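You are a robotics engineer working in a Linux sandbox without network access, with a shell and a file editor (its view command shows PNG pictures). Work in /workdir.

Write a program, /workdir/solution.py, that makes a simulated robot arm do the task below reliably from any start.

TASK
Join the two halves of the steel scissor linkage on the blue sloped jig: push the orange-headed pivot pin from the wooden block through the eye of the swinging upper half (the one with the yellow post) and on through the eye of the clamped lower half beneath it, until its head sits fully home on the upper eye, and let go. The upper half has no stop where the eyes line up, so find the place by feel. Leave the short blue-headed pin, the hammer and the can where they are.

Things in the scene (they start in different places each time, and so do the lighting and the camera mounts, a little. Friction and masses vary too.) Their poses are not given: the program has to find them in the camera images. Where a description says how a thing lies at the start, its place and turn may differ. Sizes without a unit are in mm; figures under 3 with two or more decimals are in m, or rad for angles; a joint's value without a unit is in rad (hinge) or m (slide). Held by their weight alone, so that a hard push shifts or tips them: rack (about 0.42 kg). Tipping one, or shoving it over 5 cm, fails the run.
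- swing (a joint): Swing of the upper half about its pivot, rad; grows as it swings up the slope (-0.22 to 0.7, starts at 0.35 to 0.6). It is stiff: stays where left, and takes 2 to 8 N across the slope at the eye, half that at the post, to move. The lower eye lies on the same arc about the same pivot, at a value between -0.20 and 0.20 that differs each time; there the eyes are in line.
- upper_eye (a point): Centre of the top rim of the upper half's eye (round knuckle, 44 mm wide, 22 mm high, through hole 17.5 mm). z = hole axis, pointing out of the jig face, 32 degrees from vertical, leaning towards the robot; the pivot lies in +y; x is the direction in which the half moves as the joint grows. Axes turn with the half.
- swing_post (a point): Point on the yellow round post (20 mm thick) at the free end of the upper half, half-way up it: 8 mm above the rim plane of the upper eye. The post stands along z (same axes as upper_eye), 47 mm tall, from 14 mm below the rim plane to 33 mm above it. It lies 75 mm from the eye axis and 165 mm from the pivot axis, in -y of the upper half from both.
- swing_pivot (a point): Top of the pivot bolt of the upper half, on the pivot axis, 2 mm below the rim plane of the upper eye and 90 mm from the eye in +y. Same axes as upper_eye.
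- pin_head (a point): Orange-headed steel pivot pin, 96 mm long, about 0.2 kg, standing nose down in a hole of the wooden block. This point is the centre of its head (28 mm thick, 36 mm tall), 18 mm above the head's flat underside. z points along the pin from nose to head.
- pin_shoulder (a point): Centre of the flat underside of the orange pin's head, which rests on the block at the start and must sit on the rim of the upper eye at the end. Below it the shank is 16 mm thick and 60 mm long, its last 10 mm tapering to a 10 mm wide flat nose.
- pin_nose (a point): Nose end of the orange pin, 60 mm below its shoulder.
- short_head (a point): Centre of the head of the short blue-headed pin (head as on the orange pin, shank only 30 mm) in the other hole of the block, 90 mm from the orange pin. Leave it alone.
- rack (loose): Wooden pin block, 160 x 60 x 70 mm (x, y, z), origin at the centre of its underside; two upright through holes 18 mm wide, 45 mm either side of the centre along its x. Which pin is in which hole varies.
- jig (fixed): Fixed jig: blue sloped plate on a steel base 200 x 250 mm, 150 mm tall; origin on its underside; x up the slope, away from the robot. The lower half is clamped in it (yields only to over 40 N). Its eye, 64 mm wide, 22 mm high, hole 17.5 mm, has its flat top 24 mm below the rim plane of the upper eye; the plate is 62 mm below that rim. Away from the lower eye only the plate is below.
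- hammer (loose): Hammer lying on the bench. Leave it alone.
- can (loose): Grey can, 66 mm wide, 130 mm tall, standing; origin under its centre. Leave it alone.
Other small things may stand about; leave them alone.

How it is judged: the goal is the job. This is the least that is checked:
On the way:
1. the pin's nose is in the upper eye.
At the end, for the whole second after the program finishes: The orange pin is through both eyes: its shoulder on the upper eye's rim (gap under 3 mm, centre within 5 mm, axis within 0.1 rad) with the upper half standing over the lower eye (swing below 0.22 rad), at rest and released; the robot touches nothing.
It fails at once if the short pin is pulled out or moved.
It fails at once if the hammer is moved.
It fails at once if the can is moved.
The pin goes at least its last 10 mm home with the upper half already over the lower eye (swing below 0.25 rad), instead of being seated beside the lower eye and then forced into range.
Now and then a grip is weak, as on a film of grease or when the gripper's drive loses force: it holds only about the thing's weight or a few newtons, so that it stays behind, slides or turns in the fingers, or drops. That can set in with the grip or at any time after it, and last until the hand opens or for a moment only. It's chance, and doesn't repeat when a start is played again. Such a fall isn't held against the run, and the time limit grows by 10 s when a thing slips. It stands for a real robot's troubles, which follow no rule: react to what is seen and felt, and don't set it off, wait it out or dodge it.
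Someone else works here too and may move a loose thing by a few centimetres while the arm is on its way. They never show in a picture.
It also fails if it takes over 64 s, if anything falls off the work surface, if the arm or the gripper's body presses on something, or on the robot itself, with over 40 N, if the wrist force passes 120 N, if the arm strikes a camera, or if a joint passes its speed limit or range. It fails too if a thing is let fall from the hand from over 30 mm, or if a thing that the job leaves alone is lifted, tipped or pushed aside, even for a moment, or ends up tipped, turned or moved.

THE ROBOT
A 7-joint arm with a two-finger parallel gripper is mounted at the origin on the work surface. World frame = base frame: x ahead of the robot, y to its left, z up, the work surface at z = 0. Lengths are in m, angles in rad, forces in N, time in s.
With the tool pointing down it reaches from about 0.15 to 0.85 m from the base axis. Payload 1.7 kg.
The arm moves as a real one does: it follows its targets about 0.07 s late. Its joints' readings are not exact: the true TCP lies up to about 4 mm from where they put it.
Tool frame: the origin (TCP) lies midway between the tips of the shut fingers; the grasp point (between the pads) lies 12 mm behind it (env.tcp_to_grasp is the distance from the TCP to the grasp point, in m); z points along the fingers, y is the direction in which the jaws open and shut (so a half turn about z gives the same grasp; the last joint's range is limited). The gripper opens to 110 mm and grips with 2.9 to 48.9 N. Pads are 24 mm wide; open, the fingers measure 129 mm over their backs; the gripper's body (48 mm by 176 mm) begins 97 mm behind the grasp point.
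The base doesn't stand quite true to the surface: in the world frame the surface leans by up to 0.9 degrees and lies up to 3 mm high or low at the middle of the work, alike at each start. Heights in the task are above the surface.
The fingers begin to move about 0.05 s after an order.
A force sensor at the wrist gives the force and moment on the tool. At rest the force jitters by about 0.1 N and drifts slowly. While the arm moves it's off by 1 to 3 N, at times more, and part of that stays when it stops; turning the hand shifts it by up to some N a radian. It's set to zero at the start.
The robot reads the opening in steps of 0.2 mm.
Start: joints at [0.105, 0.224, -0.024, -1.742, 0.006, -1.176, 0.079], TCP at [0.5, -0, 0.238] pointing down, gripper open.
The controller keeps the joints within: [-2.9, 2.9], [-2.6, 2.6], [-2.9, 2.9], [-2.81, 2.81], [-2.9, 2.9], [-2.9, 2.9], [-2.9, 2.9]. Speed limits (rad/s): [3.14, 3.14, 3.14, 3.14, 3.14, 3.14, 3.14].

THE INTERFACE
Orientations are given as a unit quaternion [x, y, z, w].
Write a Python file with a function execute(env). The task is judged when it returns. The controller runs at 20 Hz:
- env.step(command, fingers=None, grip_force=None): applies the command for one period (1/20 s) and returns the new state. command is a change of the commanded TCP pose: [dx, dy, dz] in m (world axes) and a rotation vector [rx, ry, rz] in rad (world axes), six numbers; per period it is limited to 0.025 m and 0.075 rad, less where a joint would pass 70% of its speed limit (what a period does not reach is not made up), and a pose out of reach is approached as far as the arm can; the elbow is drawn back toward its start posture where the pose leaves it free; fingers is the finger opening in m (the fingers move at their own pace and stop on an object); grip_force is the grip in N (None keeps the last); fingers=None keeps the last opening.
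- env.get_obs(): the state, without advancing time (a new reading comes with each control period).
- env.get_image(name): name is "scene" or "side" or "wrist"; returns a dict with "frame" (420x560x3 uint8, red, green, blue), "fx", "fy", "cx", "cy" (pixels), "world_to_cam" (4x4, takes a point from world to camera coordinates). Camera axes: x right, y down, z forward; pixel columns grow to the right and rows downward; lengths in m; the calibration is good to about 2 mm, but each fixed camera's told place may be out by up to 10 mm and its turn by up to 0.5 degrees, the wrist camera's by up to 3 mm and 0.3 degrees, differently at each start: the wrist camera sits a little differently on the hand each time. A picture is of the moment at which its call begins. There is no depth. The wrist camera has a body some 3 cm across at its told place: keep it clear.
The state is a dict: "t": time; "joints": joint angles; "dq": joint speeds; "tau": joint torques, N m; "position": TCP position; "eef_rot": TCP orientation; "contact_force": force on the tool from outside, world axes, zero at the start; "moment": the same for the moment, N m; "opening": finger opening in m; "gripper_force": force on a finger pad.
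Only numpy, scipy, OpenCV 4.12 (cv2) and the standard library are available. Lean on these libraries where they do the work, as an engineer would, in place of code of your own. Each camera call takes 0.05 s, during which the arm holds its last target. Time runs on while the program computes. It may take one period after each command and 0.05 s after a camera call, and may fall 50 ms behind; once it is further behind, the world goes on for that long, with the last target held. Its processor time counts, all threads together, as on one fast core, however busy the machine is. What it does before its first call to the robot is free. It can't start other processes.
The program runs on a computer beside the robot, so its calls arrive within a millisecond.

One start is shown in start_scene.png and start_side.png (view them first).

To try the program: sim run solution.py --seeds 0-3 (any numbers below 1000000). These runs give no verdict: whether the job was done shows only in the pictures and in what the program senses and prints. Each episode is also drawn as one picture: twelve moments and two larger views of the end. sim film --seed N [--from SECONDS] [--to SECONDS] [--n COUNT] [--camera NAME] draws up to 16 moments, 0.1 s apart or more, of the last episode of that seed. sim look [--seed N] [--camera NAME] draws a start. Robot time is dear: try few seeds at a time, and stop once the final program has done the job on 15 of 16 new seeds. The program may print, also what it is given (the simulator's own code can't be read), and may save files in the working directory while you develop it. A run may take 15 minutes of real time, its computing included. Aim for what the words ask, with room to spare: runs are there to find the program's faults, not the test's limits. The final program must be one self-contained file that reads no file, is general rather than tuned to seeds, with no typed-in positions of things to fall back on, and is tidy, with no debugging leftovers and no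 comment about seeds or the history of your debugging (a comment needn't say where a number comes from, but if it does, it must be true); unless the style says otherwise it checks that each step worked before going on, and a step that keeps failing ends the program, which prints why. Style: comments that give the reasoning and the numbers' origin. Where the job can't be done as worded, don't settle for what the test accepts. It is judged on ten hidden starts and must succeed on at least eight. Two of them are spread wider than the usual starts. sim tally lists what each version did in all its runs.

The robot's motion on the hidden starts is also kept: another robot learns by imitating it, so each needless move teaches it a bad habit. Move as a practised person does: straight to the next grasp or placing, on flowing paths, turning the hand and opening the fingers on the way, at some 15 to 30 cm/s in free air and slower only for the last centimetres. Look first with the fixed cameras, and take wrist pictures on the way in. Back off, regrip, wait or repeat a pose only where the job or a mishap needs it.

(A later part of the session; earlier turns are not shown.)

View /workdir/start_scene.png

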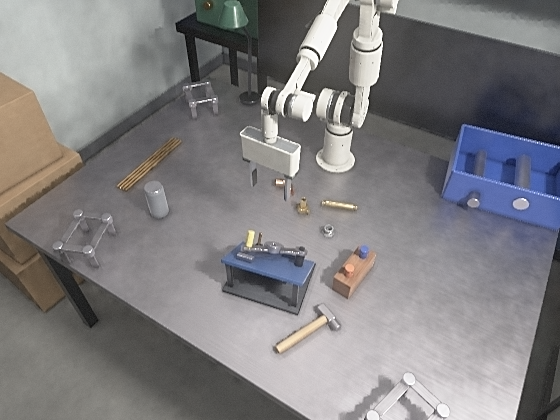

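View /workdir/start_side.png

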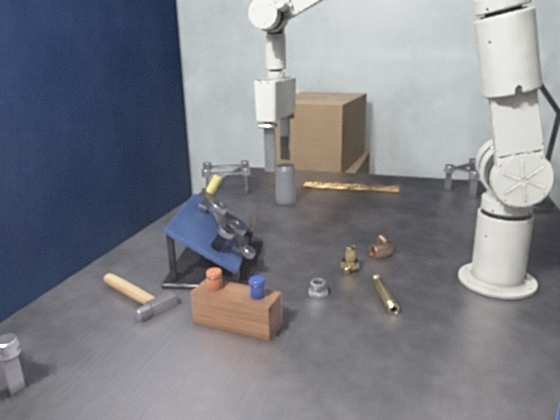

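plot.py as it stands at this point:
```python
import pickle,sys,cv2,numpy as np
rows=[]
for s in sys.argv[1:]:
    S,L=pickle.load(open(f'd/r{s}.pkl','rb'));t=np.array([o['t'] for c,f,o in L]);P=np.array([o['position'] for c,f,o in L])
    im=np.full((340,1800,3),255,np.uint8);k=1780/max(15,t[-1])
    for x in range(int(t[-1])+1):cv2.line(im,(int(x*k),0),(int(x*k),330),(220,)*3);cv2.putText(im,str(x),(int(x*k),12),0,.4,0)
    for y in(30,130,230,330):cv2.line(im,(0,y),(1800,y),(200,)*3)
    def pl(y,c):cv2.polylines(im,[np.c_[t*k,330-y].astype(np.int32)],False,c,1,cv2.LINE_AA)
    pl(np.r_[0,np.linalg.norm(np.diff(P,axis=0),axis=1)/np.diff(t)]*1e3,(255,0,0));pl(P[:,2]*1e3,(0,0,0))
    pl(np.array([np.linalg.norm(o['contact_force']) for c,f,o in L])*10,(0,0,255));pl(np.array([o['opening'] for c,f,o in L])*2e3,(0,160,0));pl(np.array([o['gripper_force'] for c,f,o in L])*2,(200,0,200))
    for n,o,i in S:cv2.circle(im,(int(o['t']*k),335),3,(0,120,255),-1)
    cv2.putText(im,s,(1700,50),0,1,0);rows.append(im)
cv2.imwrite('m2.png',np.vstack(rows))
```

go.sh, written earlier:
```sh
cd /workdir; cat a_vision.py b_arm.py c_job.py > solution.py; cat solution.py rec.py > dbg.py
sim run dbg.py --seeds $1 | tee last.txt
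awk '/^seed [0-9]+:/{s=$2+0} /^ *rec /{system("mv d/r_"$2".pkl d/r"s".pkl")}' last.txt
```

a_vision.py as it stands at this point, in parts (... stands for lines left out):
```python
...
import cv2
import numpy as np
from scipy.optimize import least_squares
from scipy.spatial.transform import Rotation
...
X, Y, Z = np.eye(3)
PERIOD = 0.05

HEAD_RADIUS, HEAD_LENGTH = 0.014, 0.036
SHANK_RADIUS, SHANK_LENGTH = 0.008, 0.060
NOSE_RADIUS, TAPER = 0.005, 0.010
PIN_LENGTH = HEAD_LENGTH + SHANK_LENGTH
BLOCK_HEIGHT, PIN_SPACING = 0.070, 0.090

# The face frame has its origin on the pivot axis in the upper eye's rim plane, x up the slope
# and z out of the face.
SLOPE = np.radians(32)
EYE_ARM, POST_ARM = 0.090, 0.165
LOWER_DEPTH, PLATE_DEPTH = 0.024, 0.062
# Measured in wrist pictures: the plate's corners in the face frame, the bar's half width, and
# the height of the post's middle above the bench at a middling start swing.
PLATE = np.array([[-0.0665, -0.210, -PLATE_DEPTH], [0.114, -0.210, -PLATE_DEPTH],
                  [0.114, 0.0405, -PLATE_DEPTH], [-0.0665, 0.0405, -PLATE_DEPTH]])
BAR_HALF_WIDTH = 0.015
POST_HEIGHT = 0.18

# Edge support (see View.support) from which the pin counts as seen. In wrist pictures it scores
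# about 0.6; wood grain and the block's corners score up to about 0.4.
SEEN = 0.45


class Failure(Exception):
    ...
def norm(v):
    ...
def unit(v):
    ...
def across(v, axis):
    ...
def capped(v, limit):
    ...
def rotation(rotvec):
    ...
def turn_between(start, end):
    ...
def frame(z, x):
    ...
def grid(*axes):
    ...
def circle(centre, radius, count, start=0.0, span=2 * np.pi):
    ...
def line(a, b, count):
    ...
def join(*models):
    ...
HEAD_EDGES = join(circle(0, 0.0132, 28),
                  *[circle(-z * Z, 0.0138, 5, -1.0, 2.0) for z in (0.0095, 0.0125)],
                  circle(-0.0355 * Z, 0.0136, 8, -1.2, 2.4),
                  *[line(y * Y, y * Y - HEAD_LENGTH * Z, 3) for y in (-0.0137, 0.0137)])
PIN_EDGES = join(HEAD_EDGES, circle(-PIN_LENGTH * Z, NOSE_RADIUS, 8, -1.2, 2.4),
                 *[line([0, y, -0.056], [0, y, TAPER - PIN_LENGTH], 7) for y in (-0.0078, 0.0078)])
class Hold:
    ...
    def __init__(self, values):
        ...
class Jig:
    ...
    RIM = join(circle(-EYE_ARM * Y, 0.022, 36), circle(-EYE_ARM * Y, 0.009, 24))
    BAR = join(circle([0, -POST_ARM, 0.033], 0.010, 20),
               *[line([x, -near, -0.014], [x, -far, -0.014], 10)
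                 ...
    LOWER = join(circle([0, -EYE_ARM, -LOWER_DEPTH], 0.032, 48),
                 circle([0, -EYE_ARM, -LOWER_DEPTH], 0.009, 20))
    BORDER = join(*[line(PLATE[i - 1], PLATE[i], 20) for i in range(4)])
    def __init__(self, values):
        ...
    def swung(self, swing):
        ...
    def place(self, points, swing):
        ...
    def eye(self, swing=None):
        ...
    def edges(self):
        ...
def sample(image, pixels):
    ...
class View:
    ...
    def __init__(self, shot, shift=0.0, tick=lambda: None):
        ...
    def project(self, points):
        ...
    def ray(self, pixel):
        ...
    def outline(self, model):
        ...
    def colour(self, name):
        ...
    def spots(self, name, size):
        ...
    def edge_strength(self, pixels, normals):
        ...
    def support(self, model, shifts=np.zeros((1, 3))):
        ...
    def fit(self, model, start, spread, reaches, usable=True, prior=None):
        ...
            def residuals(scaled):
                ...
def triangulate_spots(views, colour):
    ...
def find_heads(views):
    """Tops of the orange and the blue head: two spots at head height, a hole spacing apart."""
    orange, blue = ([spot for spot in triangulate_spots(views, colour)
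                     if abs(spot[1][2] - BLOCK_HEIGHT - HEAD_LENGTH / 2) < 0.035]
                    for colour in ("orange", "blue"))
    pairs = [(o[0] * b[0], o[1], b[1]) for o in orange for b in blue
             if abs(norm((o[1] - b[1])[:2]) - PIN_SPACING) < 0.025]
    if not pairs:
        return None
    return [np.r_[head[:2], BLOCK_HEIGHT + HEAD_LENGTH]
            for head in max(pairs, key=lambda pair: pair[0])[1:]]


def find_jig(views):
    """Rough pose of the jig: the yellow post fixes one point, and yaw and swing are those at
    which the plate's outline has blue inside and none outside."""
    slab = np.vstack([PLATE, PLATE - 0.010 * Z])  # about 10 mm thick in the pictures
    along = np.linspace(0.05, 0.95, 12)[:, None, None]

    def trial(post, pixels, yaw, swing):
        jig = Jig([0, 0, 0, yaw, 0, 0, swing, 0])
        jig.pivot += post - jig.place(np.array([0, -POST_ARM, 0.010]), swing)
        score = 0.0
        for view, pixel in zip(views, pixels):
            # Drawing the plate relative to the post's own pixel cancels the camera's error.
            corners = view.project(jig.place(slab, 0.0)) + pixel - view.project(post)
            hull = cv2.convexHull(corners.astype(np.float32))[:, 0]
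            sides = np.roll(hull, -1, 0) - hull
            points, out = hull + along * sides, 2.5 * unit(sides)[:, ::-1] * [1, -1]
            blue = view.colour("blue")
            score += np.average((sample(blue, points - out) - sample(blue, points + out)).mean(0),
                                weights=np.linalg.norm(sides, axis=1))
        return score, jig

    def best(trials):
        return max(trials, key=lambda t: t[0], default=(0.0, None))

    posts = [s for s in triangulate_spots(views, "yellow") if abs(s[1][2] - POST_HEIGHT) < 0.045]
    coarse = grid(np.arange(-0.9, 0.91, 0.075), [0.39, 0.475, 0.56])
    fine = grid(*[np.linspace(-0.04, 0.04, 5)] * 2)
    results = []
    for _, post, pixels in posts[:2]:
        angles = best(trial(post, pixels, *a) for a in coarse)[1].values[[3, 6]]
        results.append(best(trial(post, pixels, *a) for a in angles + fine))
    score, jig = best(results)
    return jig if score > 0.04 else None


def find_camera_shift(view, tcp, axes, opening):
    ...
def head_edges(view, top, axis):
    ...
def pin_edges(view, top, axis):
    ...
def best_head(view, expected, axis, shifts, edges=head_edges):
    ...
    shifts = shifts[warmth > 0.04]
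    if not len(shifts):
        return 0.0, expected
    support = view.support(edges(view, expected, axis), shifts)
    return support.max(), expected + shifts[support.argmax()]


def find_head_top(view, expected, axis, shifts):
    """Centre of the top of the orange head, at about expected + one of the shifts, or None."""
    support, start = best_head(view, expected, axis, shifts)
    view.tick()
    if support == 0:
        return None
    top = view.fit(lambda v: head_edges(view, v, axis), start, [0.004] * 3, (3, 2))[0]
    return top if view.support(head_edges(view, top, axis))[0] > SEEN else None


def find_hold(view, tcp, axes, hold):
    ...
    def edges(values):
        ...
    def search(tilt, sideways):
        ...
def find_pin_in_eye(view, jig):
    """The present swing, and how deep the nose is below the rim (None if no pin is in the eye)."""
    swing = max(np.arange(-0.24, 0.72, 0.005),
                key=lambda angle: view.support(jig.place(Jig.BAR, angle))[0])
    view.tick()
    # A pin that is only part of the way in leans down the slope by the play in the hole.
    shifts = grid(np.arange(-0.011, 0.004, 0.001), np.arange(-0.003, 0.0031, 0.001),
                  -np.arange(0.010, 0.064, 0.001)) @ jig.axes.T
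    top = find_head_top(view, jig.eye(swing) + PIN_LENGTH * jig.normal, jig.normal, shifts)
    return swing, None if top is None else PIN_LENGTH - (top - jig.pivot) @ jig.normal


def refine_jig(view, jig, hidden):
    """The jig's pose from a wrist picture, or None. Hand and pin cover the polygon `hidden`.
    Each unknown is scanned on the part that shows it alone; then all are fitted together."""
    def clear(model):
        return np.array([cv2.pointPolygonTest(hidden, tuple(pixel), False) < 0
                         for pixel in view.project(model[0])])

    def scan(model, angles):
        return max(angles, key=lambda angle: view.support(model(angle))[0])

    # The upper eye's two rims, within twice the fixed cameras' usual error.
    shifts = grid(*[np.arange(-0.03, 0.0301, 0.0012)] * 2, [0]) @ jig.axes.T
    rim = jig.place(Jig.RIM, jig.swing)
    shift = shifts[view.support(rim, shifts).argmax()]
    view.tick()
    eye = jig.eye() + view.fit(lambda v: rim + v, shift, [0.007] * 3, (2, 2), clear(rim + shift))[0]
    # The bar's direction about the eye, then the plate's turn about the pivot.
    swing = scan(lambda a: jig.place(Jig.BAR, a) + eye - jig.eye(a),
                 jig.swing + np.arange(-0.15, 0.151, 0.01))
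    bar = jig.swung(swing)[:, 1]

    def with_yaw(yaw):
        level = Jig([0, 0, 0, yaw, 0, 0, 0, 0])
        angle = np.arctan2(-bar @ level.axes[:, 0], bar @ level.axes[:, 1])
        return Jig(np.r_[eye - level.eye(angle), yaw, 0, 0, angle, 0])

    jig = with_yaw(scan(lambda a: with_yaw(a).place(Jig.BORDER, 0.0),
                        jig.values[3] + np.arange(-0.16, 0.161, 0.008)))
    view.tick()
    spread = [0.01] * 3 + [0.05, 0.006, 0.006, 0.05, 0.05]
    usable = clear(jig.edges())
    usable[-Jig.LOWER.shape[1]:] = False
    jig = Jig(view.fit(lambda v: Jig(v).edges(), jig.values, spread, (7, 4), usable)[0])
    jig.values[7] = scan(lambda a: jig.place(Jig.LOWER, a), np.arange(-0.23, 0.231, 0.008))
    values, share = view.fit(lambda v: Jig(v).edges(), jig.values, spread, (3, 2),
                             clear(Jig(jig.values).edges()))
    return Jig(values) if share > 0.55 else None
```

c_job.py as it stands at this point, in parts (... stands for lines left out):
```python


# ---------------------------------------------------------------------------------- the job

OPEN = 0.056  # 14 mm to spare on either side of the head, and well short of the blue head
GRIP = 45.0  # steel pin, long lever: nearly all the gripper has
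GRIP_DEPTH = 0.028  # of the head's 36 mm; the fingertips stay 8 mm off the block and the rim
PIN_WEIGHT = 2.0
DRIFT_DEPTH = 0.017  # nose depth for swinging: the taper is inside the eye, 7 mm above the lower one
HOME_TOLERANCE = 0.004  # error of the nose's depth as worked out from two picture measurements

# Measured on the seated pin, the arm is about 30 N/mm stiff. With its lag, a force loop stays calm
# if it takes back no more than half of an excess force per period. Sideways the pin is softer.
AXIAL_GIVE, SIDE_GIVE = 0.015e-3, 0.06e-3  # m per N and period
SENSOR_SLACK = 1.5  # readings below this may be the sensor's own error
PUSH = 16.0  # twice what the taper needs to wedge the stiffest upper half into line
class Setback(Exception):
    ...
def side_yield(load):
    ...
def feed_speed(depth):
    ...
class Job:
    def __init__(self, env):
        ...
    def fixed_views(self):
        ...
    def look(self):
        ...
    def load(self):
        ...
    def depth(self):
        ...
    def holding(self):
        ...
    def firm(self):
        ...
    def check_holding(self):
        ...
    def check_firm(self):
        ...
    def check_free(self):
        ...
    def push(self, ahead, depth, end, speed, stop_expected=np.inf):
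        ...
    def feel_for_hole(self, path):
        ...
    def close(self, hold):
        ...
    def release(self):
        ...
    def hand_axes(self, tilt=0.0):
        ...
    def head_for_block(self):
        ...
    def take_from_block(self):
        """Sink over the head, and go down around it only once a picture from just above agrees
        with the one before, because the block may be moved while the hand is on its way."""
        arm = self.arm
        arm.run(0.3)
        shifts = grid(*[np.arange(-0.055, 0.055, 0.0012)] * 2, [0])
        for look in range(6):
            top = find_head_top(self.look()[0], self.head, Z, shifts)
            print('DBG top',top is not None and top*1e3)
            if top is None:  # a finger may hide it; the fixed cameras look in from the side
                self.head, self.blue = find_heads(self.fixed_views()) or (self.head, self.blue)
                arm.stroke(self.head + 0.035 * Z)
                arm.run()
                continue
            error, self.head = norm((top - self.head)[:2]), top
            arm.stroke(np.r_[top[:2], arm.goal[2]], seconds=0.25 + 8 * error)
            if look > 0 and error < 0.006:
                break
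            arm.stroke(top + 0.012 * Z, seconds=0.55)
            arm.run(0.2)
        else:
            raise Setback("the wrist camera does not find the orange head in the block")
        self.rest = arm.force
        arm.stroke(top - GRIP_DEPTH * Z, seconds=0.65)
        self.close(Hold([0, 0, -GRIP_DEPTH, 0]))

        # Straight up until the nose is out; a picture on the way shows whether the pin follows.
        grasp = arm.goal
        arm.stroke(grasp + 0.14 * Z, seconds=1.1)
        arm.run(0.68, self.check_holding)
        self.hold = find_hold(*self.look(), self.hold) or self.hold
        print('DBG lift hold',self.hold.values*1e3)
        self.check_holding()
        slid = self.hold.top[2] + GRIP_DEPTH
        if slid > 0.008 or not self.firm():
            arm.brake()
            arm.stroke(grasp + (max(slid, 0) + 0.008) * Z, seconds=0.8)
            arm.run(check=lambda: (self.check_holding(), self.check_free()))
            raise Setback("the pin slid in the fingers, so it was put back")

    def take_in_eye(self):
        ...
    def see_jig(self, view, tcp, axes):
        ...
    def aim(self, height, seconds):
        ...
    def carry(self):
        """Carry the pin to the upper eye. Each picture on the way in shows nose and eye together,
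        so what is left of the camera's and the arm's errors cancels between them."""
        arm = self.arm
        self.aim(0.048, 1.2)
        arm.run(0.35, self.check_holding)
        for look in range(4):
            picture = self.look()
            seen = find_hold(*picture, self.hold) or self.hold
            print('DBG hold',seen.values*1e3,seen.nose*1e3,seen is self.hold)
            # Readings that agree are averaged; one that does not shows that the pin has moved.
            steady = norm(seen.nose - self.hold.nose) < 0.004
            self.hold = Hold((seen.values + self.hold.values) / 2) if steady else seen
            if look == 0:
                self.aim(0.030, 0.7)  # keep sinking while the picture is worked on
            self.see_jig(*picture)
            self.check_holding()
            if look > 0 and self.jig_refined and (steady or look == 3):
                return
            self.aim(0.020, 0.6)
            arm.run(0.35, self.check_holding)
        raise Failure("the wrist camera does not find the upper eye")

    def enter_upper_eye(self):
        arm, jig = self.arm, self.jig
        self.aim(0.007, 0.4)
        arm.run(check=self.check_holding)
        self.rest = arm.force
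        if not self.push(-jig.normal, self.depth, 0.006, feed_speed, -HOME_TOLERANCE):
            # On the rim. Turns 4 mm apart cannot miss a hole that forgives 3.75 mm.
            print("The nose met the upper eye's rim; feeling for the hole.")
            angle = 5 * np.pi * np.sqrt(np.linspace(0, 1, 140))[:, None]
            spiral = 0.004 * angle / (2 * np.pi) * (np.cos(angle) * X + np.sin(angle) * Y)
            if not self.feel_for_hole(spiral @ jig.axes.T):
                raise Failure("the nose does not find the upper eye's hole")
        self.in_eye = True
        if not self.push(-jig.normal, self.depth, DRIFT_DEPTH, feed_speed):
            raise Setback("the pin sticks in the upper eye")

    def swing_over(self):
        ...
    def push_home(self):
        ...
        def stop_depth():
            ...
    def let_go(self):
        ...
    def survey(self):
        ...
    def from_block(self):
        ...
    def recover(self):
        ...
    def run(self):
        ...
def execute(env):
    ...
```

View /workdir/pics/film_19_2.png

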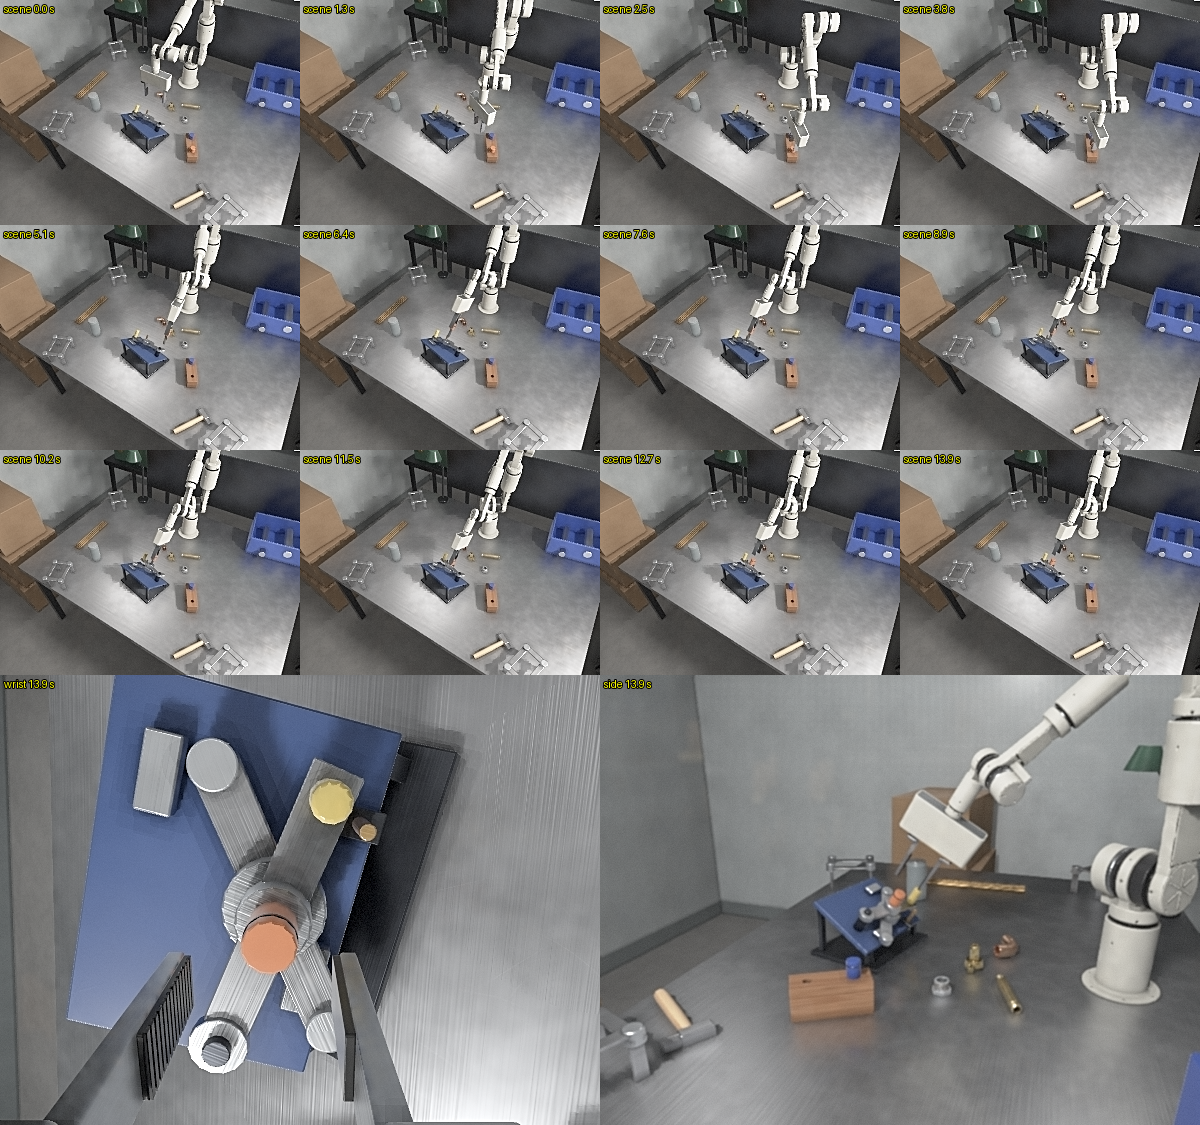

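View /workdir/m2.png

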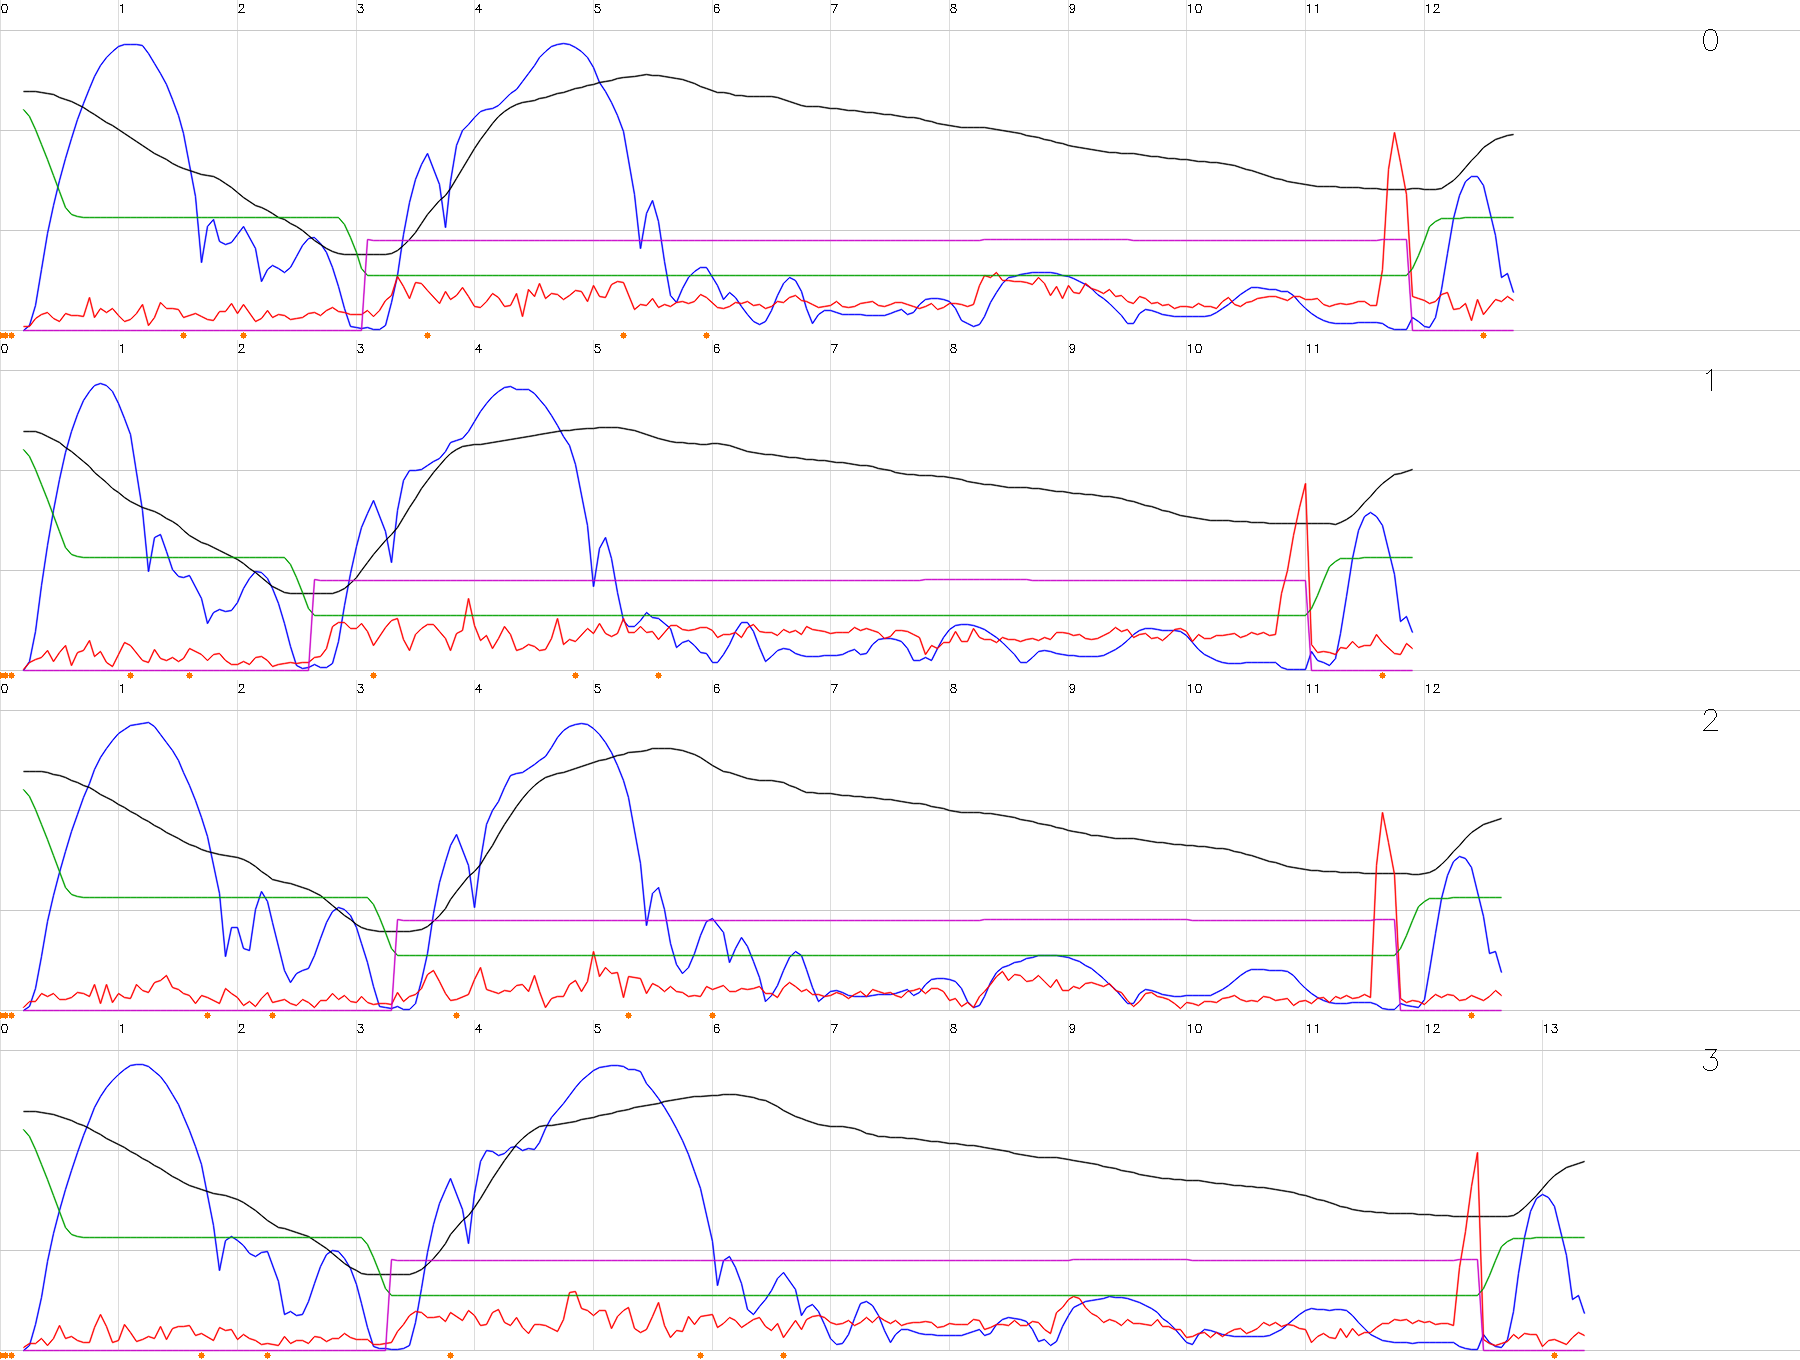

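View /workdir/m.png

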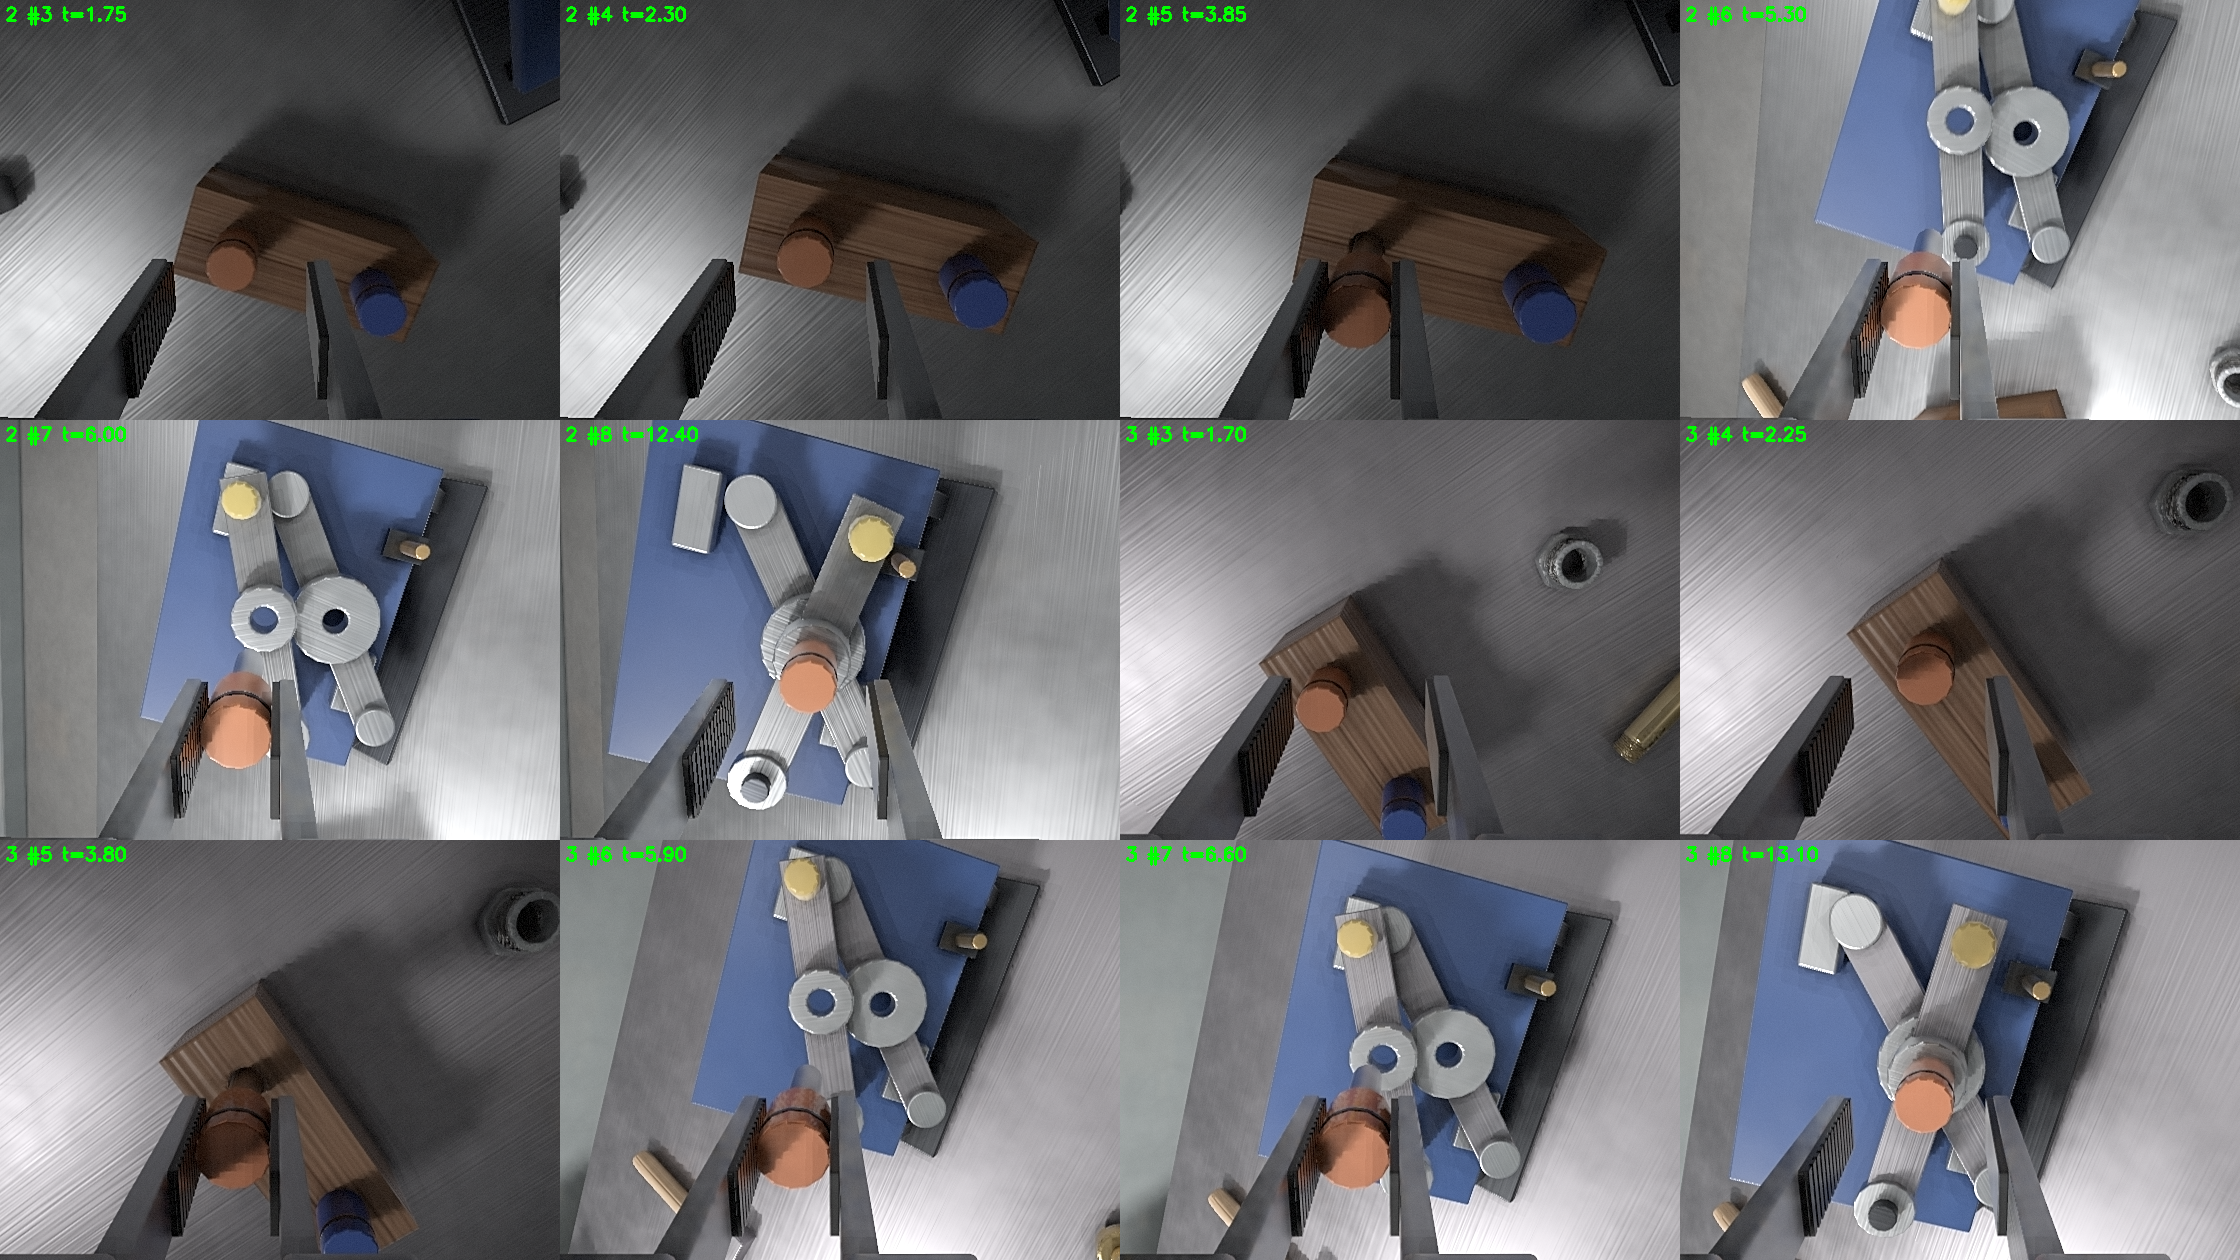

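```bash
cd /workdir; python3 - <<'E'
def sub(f,*pairs):
    s=open(f).read()
    for a,b in pairs:
        assert s.count(a)==1,(a,s.count(a));s=s.replace(a,b)
    open(f,'w').write(s)
open('sub.py','w').write('''def sub(f,*pairs):
    s=open(f).read()
    for a,b in pairs:
        assert s.count(a)==1,(a,s.count(a));s=s.replace(a,b)
    open(f,'w').write(s)
''')
sub('a_vision.py',
("BLOCK_HEIGHT, PIN_SPACING = 0.070, 0.090\n","BLOCK_HEIGHT, PIN_SPACING = 0.070, 0.090\nBENCH = -0.003  # the surface's height in the arm's frame, from how deep gripped heads sit in the hand\n"),
("# the height of the post's middle above the bench at a middling start swing.","# the heights of the face frame and of the post's middle (at a middling start swing)."),
("POST_HEIGHT = 0.18","PIVOT_HEIGHT, POST_HEIGHT = 0.130, 0.18"),
("np.r_[head[:2], BLOCK_HEIGHT + HEAD_LENGTH]","np.r_[head[:2], BENCH + BLOCK_HEIGHT + HEAD_LENGTH]"),
("    return jig if score > 0.04 else None","    return Jig(np.r_[jig.pivot[:2], PIVOT_HEIGHT, jig.values[3:]]) if score > 0.04 else None"),
("np.arange(-0.03, 0.0301, 0.0012)","np.arange(-0.036, 0.0361, 0.0012)"),
("within twice the fixed cameras' usual error","searched for over twice the fixed cameras' usual error"),
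('''def find_head_top(view, expected, axis, shifts):
    """Centre of the top of the orange head, at about expected + one of the shifts, or None."""
    support, start = best_head(view, expected, axis, shifts)
''','''def find_head_top(view, expected):
    """Top of the orange head standing in the block, within 55 mm of the expected place, or None."""
    shifts = grid(*[np.arange(-0.055, 0.055, 0.0012)] * 2, [0])
    support, start = best_head(view, expected, Z, shifts)
'''),
('''    top = view.fit(lambda v: head_edges(view, v, axis), start, [0.004] * 3, (3, 2))[0]
    return top if view.support(head_edges(view, top, axis))[0] > SEEN else None''','''    top = view.fit(lambda v: head_edges(view, v, Z), start, [0.004, 0.004, 0.0007], (3, 2))[0]
    return top if view.support(head_edges(view, top, Z))[0] > SEEN else None'''),
('''    shifts = grid(np.arange(-0.011, 0.004, 0.001), np.arange(-0.003, 0.0031, 0.001),
                  -np.arange(0.010, 0.064, 0.001)) @ jig.axes.T
    top = find_head_top(view, jig.eye(swing) + PIN_LENGTH * jig.normal, jig.normal, shifts)
    return swing, None if top is None else PIN_LENGTH - (top - jig.pivot) @ jig.normal''',
'''    shifts = grid(np.arange(-0.011, 0.004, 0.0007), np.linspace(-0.002, 0.002, 5),
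                  np.arange(-0.028, 0.026, 0.001)) @ jig.axes.T
    support, top = best_head(view, jig.eye(swing) + 0.060 * jig.normal, jig.normal, shifts)
    print('DBG in eye',support)
    return swing, PIN_LENGTH - (top - jig.pivot) @ jig.normal if support > SEEN else None'''))
sub('c_job.py',
("        shifts = grid(*[np.arange(-0.055, 0.055, 0.0012)] * 2, [0])\n",""),
("self.head, Z, shifts)","self.head)"),
("GRIP_DEPTH = 0.028  # of the head's 36 mm; the fingertips stay 8 mm","GRIP_DEPTH = 0.029  # of the head's 36 mm; the fingertips stay 7 mm"),
('''                self.aim(0.030, 0.7)''','''                self.aim(0.032, 0.7)'''),
('''            self.aim(0.020, 0.6)
            arm.run(0.35, self.check_holding)''','''            self.aim(0.032 if look == 0 else 0.016, 0.5)
            self.aim(0.016, 1.0)
            arm.run(0.75, self.check_holding)'''),
('''        self.aim(0.007, 0.4)
        arm.run(check=self.check_holding)
''','''        self.aim(0.005, 0.45)
        arm.run(check=self.check_holding)
'''))
E
sh go.sh 4-11 | grep -v -e 'DBG jig' -e drawn
```

```text
seed 4: ran (14.15 s)
  peaks (forces smoothed over 0.04 s; joint_speed as a share of its limit): {'wrist_N': 15.09, 'joint_speed': 0.36}
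  printed:
    DBG survey [587.3 295.5 103. ] [ 600.1   25.2  130.  -265.     0.     0.   515.     0. ] [ 0.  -0.5 -1. ]
    DBG top [585.6 294.1 102.8]
    DBG top [585.7 294.4 102.5]
    DBG lift hold [ -1.3  -0.1 -27.3 -13.5]
    DBG hold [ -0.6   0.1 -29.4 -10.7] [-1.6  0.1 66.6] False
    DBG hold [ -1.   -0.1 -28.8  -3.5] [-1.3 -0.1 67.2] False
    DBG stop 60.053909641060145 [-2.1  0.3 16.1]
    DBG in eye 0.6985122487088922
    DBG end -0.1499999999999999 -0.15063428995779282 0.055999999999999946
    The pin is home through both eyes.
    rec 98795
seed 5: ran (19.15 s)
  peaks (forces smoothed over 0.04 s; joint_speed as a share of its limit): {'wrist_N': 13.52, 'joint_speed': 0.33}
  printed:
    DBG survey [520.1 384.8 103. ] [ 624.4  -99.7  130.  -130.     0.     0.   580.     0. ] [-1.7 -1.1 -0.2]
    DBG top [522.1 392.7 103. ]
    DBG top [522.3 392.7 102.9]
    Setback at 4.2 s: the pin slipped out of the fingers.
    DBG top [522.1 392.5 102.8]
    DBG top [522.2 393.  102.5]
    DBG lift hold [ -0.1  -0.1 -29.9  -8.3]
    DBG hold [ -0.8  -0.1 -28.4 -14.2] [-2.2 -0.1 67.5] False
    DBG hold [ -0.8  -0.  -28.7  -6.4] [-1.4 -0.  67.3] False
    DBG stop 61.34208286418324 [-2.4  1.1 14.9]
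    DBG in eye 0.714830378004974
    DBG end -0.16999999999999993 -0.17768668932452364 0.056000000000000036
    The pin is home through both eyes.
    rec 94493
seed 6: ran (14.9 s)
  peaks (forces smoothed over 0.04 s; joint_speed as a share of its limit): {'wrist_N': 13.1, 'joint_speed': 0.37}
  printed:
    DBG survey [405.5 365.3 103. ] [ 688.3  106.2  130.  -225.     0.     0.   515.     0. ] [ 0.6 -1.4  3.8]
    DBG top [397.5 370.4 103. ]
    DBG top [397.6 370.1 103.3]
    DBG lift hold [ -0.3  -0.2 -29.4 -13.9]
    DBG hold [  0.9  -0.  -32.  -15.5] [-0.6 -0.  64. ] False
    DBG hold [  0.6  -0.1 -31.6 -12. ] [-0.5 -0.1 64.4] False
    DBG stop 61.19440795056236 [-0.7 -0.6 15.5]
    DBG in eye 0.6910194026350424
    DBG end -0.06499999999999984 -0.05004131695756904 0.059000000000000004
    The pin is home through both eyes.
    rec 26910
seed 7: ran (13.4 s)
  peaks (forces smoothed over 0.04 s; joint_speed as a share of its limit): {'wrist_N': 20.65, 'joint_speed': 0.46}
  printed:
    DBG survey [540.7 251.7 103. ] [ 476.    96.6  130.  -150.     0.     0.   495.     0. ] [0.8 0.3 1.9]
    DBG top [533.6 247.3 102.9]
    DBG top [533.3 247.4 102.9]
    DBG lift hold [ -1.   -0.3 -27.2 -19. ]
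    DBG hold [ -0.2   0.  -29.6  -7.2] [-0.9  0.  66.4] False
    DBG hold [ -0.4  -0.1 -29.4 -12.3] [-1.6 -0.1 66.6] False
    DBG stop 59.531358541869935 [-1.6 -0.  18.8]
    DBG in eye 0.7308660359363698
    DBG end -0.17499999999999993 -0.18326403784978434 0.056
    The pin is home through both eyes.
    rec 20674
seed 8: ran (15.25 s)
  peaks (forces smoothed over 0.04 s; joint_speed as a share of its limit): {'wrist_N': 15.85, 'joint_speed': 0.35}
  printed:
    DBG survey [498.1 330.2 103. ] [ 545. -143.  130.  -75.    0.    0.  435.    0.] [1.2 0.6 2.1]
    DBG top [488.  341.4 102.9]
    DBG top [487.7 340.4 103.1]
    DBG lift hold [ -1.1  -0.1 -28.2  -9.5]
    DBG hold [ -0.4  -0.  -29.6  -8.9] [-1.3 -0.  66.4] False
    DBG hold [ -1.4   0.2 -27.9  -4.4] [-1.8  0.2 68.1] False
    DBG stop 61.800547587845735 [-1.   3.3 15.1]
    DBG in eye 0.7005250316007364
    DBG end -0.019999999999999796 -0.02786212095444203 0.06099999999999994
    The pin is home through both eyes.
    rec 69323
seed 9: ran (13.45 s)
  peaks (forces smoothed over 0.04 s; joint_speed as a share of its limit): {'wrist_N': 20.07, 'joint_speed': 0.39}
  printed:
    DBG survey [530.3 297.5 103. ] [ 504.    58.6  130.  -265.     0.     0.   410.     0. ] [ 0.5 -1.8  1.7]
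    DBG top [524.8 292.9 102.9]
    DBG top [524.8 292.  102.9]
    DBG lift hold [ -1.4  -0.1 -29.1  12.2]
    DBG hold [ -1.3  -0.1 -28.7 -11.7] [-2.4 -0.1 67.3] False
    DBG hold [ -1.5  -0.4 -28.4  -2.9] [-1.8 -0.4 67.6] False
    DBG stop 60.21910189803372 [-2.4  0.8 18.4]
    DBG in eye 0.6839222731476452
    DBG end 0.03500000000000025 0.029182791057909538 0.055
    The pin is home through both eyes.
    rec 5702
seed 10: ran (13.65 s)
  peaks (forces smoothed over 0.04 s; joint_speed as a share of its limit): {'wrist_N': 19.61, 'joint_speed': 0.39}
  printed:
    DBG survey [592.  235.7 103. ] [ 515.4  -99.9  130.  -225.     0.     0.   430.     0. ] [ 2.4  1.4 -0.6]
    DBG top [581.9 226.6 102.8]
    DBG top [581.5 226.5 103.1]
    DBG lift hold [ -1.3  -0.2 -27.  -12.1]
    DBG hold [ -1.   -0.3 -28.4  -4.5] [-1.4 -0.3 67.6] False
    DBG hold [ -0.8  -0.2 -28.5  -9.9] [-1.8 -0.2 67.5] False
    DBG stop 60.84241632849509 [-2.3  2.4 20.6]
    DBG in eye 0.7015578280904714
    DBG end 0.17500000000000038 0.1684847307445699 0.05900000000000002
    The pin is home through both eyes.
    rec 55758
seed 11: ran (15.75 s)
  peaks (forces smoothed over 0.04 s; joint_speed as a share of its limit): {'wrist_N': 15.84, 'joint_speed': 0.33}
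  printed:
    DBG survey [518.9 418.8 103. ] [ 511.8  -61.1  130.  -280.     0.     0.   475.     0. ] [ 2.9 -1.4  0. ]
    DBG top [505.8 431.2 102.8]
    DBG top [506.1 429.9 102.6]
    DBG lift hold [ -0.3  -0.  -29.5 -21.4]
    DBG hold [ -0.4  -0.2 -29.6  -5.1] [-0.9 -0.2 66.4] False
    DBG hold [ -0.7  -0.1 -29.2  -2.3] [-0.9 -0.1 66.8] False
    DBG stop 61.39872791442996 [-1.5  1.8 16.5]
    DBG in eye 0.6942165327224165
    DBG end -0.014999999999999791 -0.014227121870041631 0.05699999999999998
    The pin is home through both eyes.
    rec 13888
8 run
```

```bash
cd /workdir; python3 plot.py 4 5 8; python3 -c "
import pickle,numpy as np
np.set_printoptions(precision=1,suppress=True)
for c,f,o in pickle.load(open('d/r5.pkl','rb'))[1]:
  if 3.3<o['t']<5: print(round(o['t'],2),o['position']*1e3,round(o['opening']*1e3,1),round(o['gripper_force'],1),o['contact_force'])"
```

View /workdir/m2.png

```text
3.35 [521.9 392.6  73.4] 52.5 0.0 [ 0.8 -0.  -0.1]
3.4 [522.  392.6  73.3] 46.1 0.0 [ 0.6 -0.2  0.1]
3.45 [522.  392.6  73.3] 38.6 0.0 [ 0.6 -0.5 -0.1]
3.5 [522.  392.7  73.3] 30.6 0.0 [ 0.7 -0.4 -0.3]
3.55 [522.1 392.8  73.3] 27.2 45.0 [ 0.3 -0.7  1.6]
3.6 [522.1 392.8  73.3] 27.2 45.0 [-0.1 -0.5  1.2]
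3.65 [522.1 392.8  73.3] 27.2 45.0 [ 0.1 -0.3 -0.4]
3.7 [522.  392.8  73.5] 27.4 29.4 [ 1.1  0.3 -2.9]
3.75 [521.5 392.3  74.7] 27.6 20.6 [ 1.2 -0.4 -3. ]
3.8 [521.3 392.2  77.7] 27.6 19.7 [ 1.6 -0.  -3. ]
3.85 [521.4 392.2  82.6] 27.6 19.6 [ 1.4 -0.7 -3.6]
3.9 [521.5 392.1  88.9] 27.6 19.6 [ 1.2  0.8 -3.8]
3.95 [521.7 392.   96.3] 27.2 19.6 [ 0.  -0.  -1.6]
4.0 [522.  391.9 104.4] 25.6 18.3 [ 0.9 -0.8 -1.1]
4.05 [522.4 392.  113.3] 10.5 0.0 [ 2.4 -0.7  1.1]
4.1 [522.9 392.3 122.6] 3.7 0.0 [-0.3 -0.2  0.5]
4.15 [523.5 392.8 130.3] 1.2 0.0 [-0.  -0.2  0.9]
4.2 [523.8 393.1 135.1] 0.5 0.0 [ 0.5 -0.3  1.4]
4.25 [523.6 393.1 137.3] 0.5 0.0 [1.1 0.3 1.1]
4.3 [523.2 393.  137.4] 3.9 0.0 [ 0.2 -0.3 -0. ]
4.35 [523.1 393.  137.4] 10.3 0.0 [ 0.8 -0.1  0.2]
4.4 [523.  393.  137.2] 18.0 0.0 [ 1.1 -0.1  0.2]
4.45 [523. 393. 137.] 25.8 0.0 [0.9 0.2 0.3]
4.5 [522.9 393.  136.7] 33.8 0.0 [0.8 0.1 0. ]
4.55 [522.9 393.  136.5] 41.8 0.0 [ 0.6 -0.3  0.1]
4.6 [522.8 392.9 136.3] 49.7 0.0 [ 0.9 -0.1  0.1]
4.65 [522.7 392.9 136.1] 53.8 0.0 [ 1.  -0.  -0.1]
4.7 [522.6 392.8 136. ] 55.2 0.0 [ 0.8 -0.3  0.2]
4.75 [522.5 392.8 135.9] 55.7 0.0 [ 0.8 -0.   0.1]
4.8 [522.4 392.8 135.8] 55.9 0.0 [ 0.8 -0.2 -0.2]
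4.85 [522.4 392.8 135.8] 55.9 0.0 [ 0.7 -0.1 -0.1]
4.9 [522.4 392.8 135.8] 56.1 0.0 [ 0.9 -0.1  0. ]
4.95 [522.3 392.8 135.7] 56.1 0.0 [0.8 0.  0. ]
```

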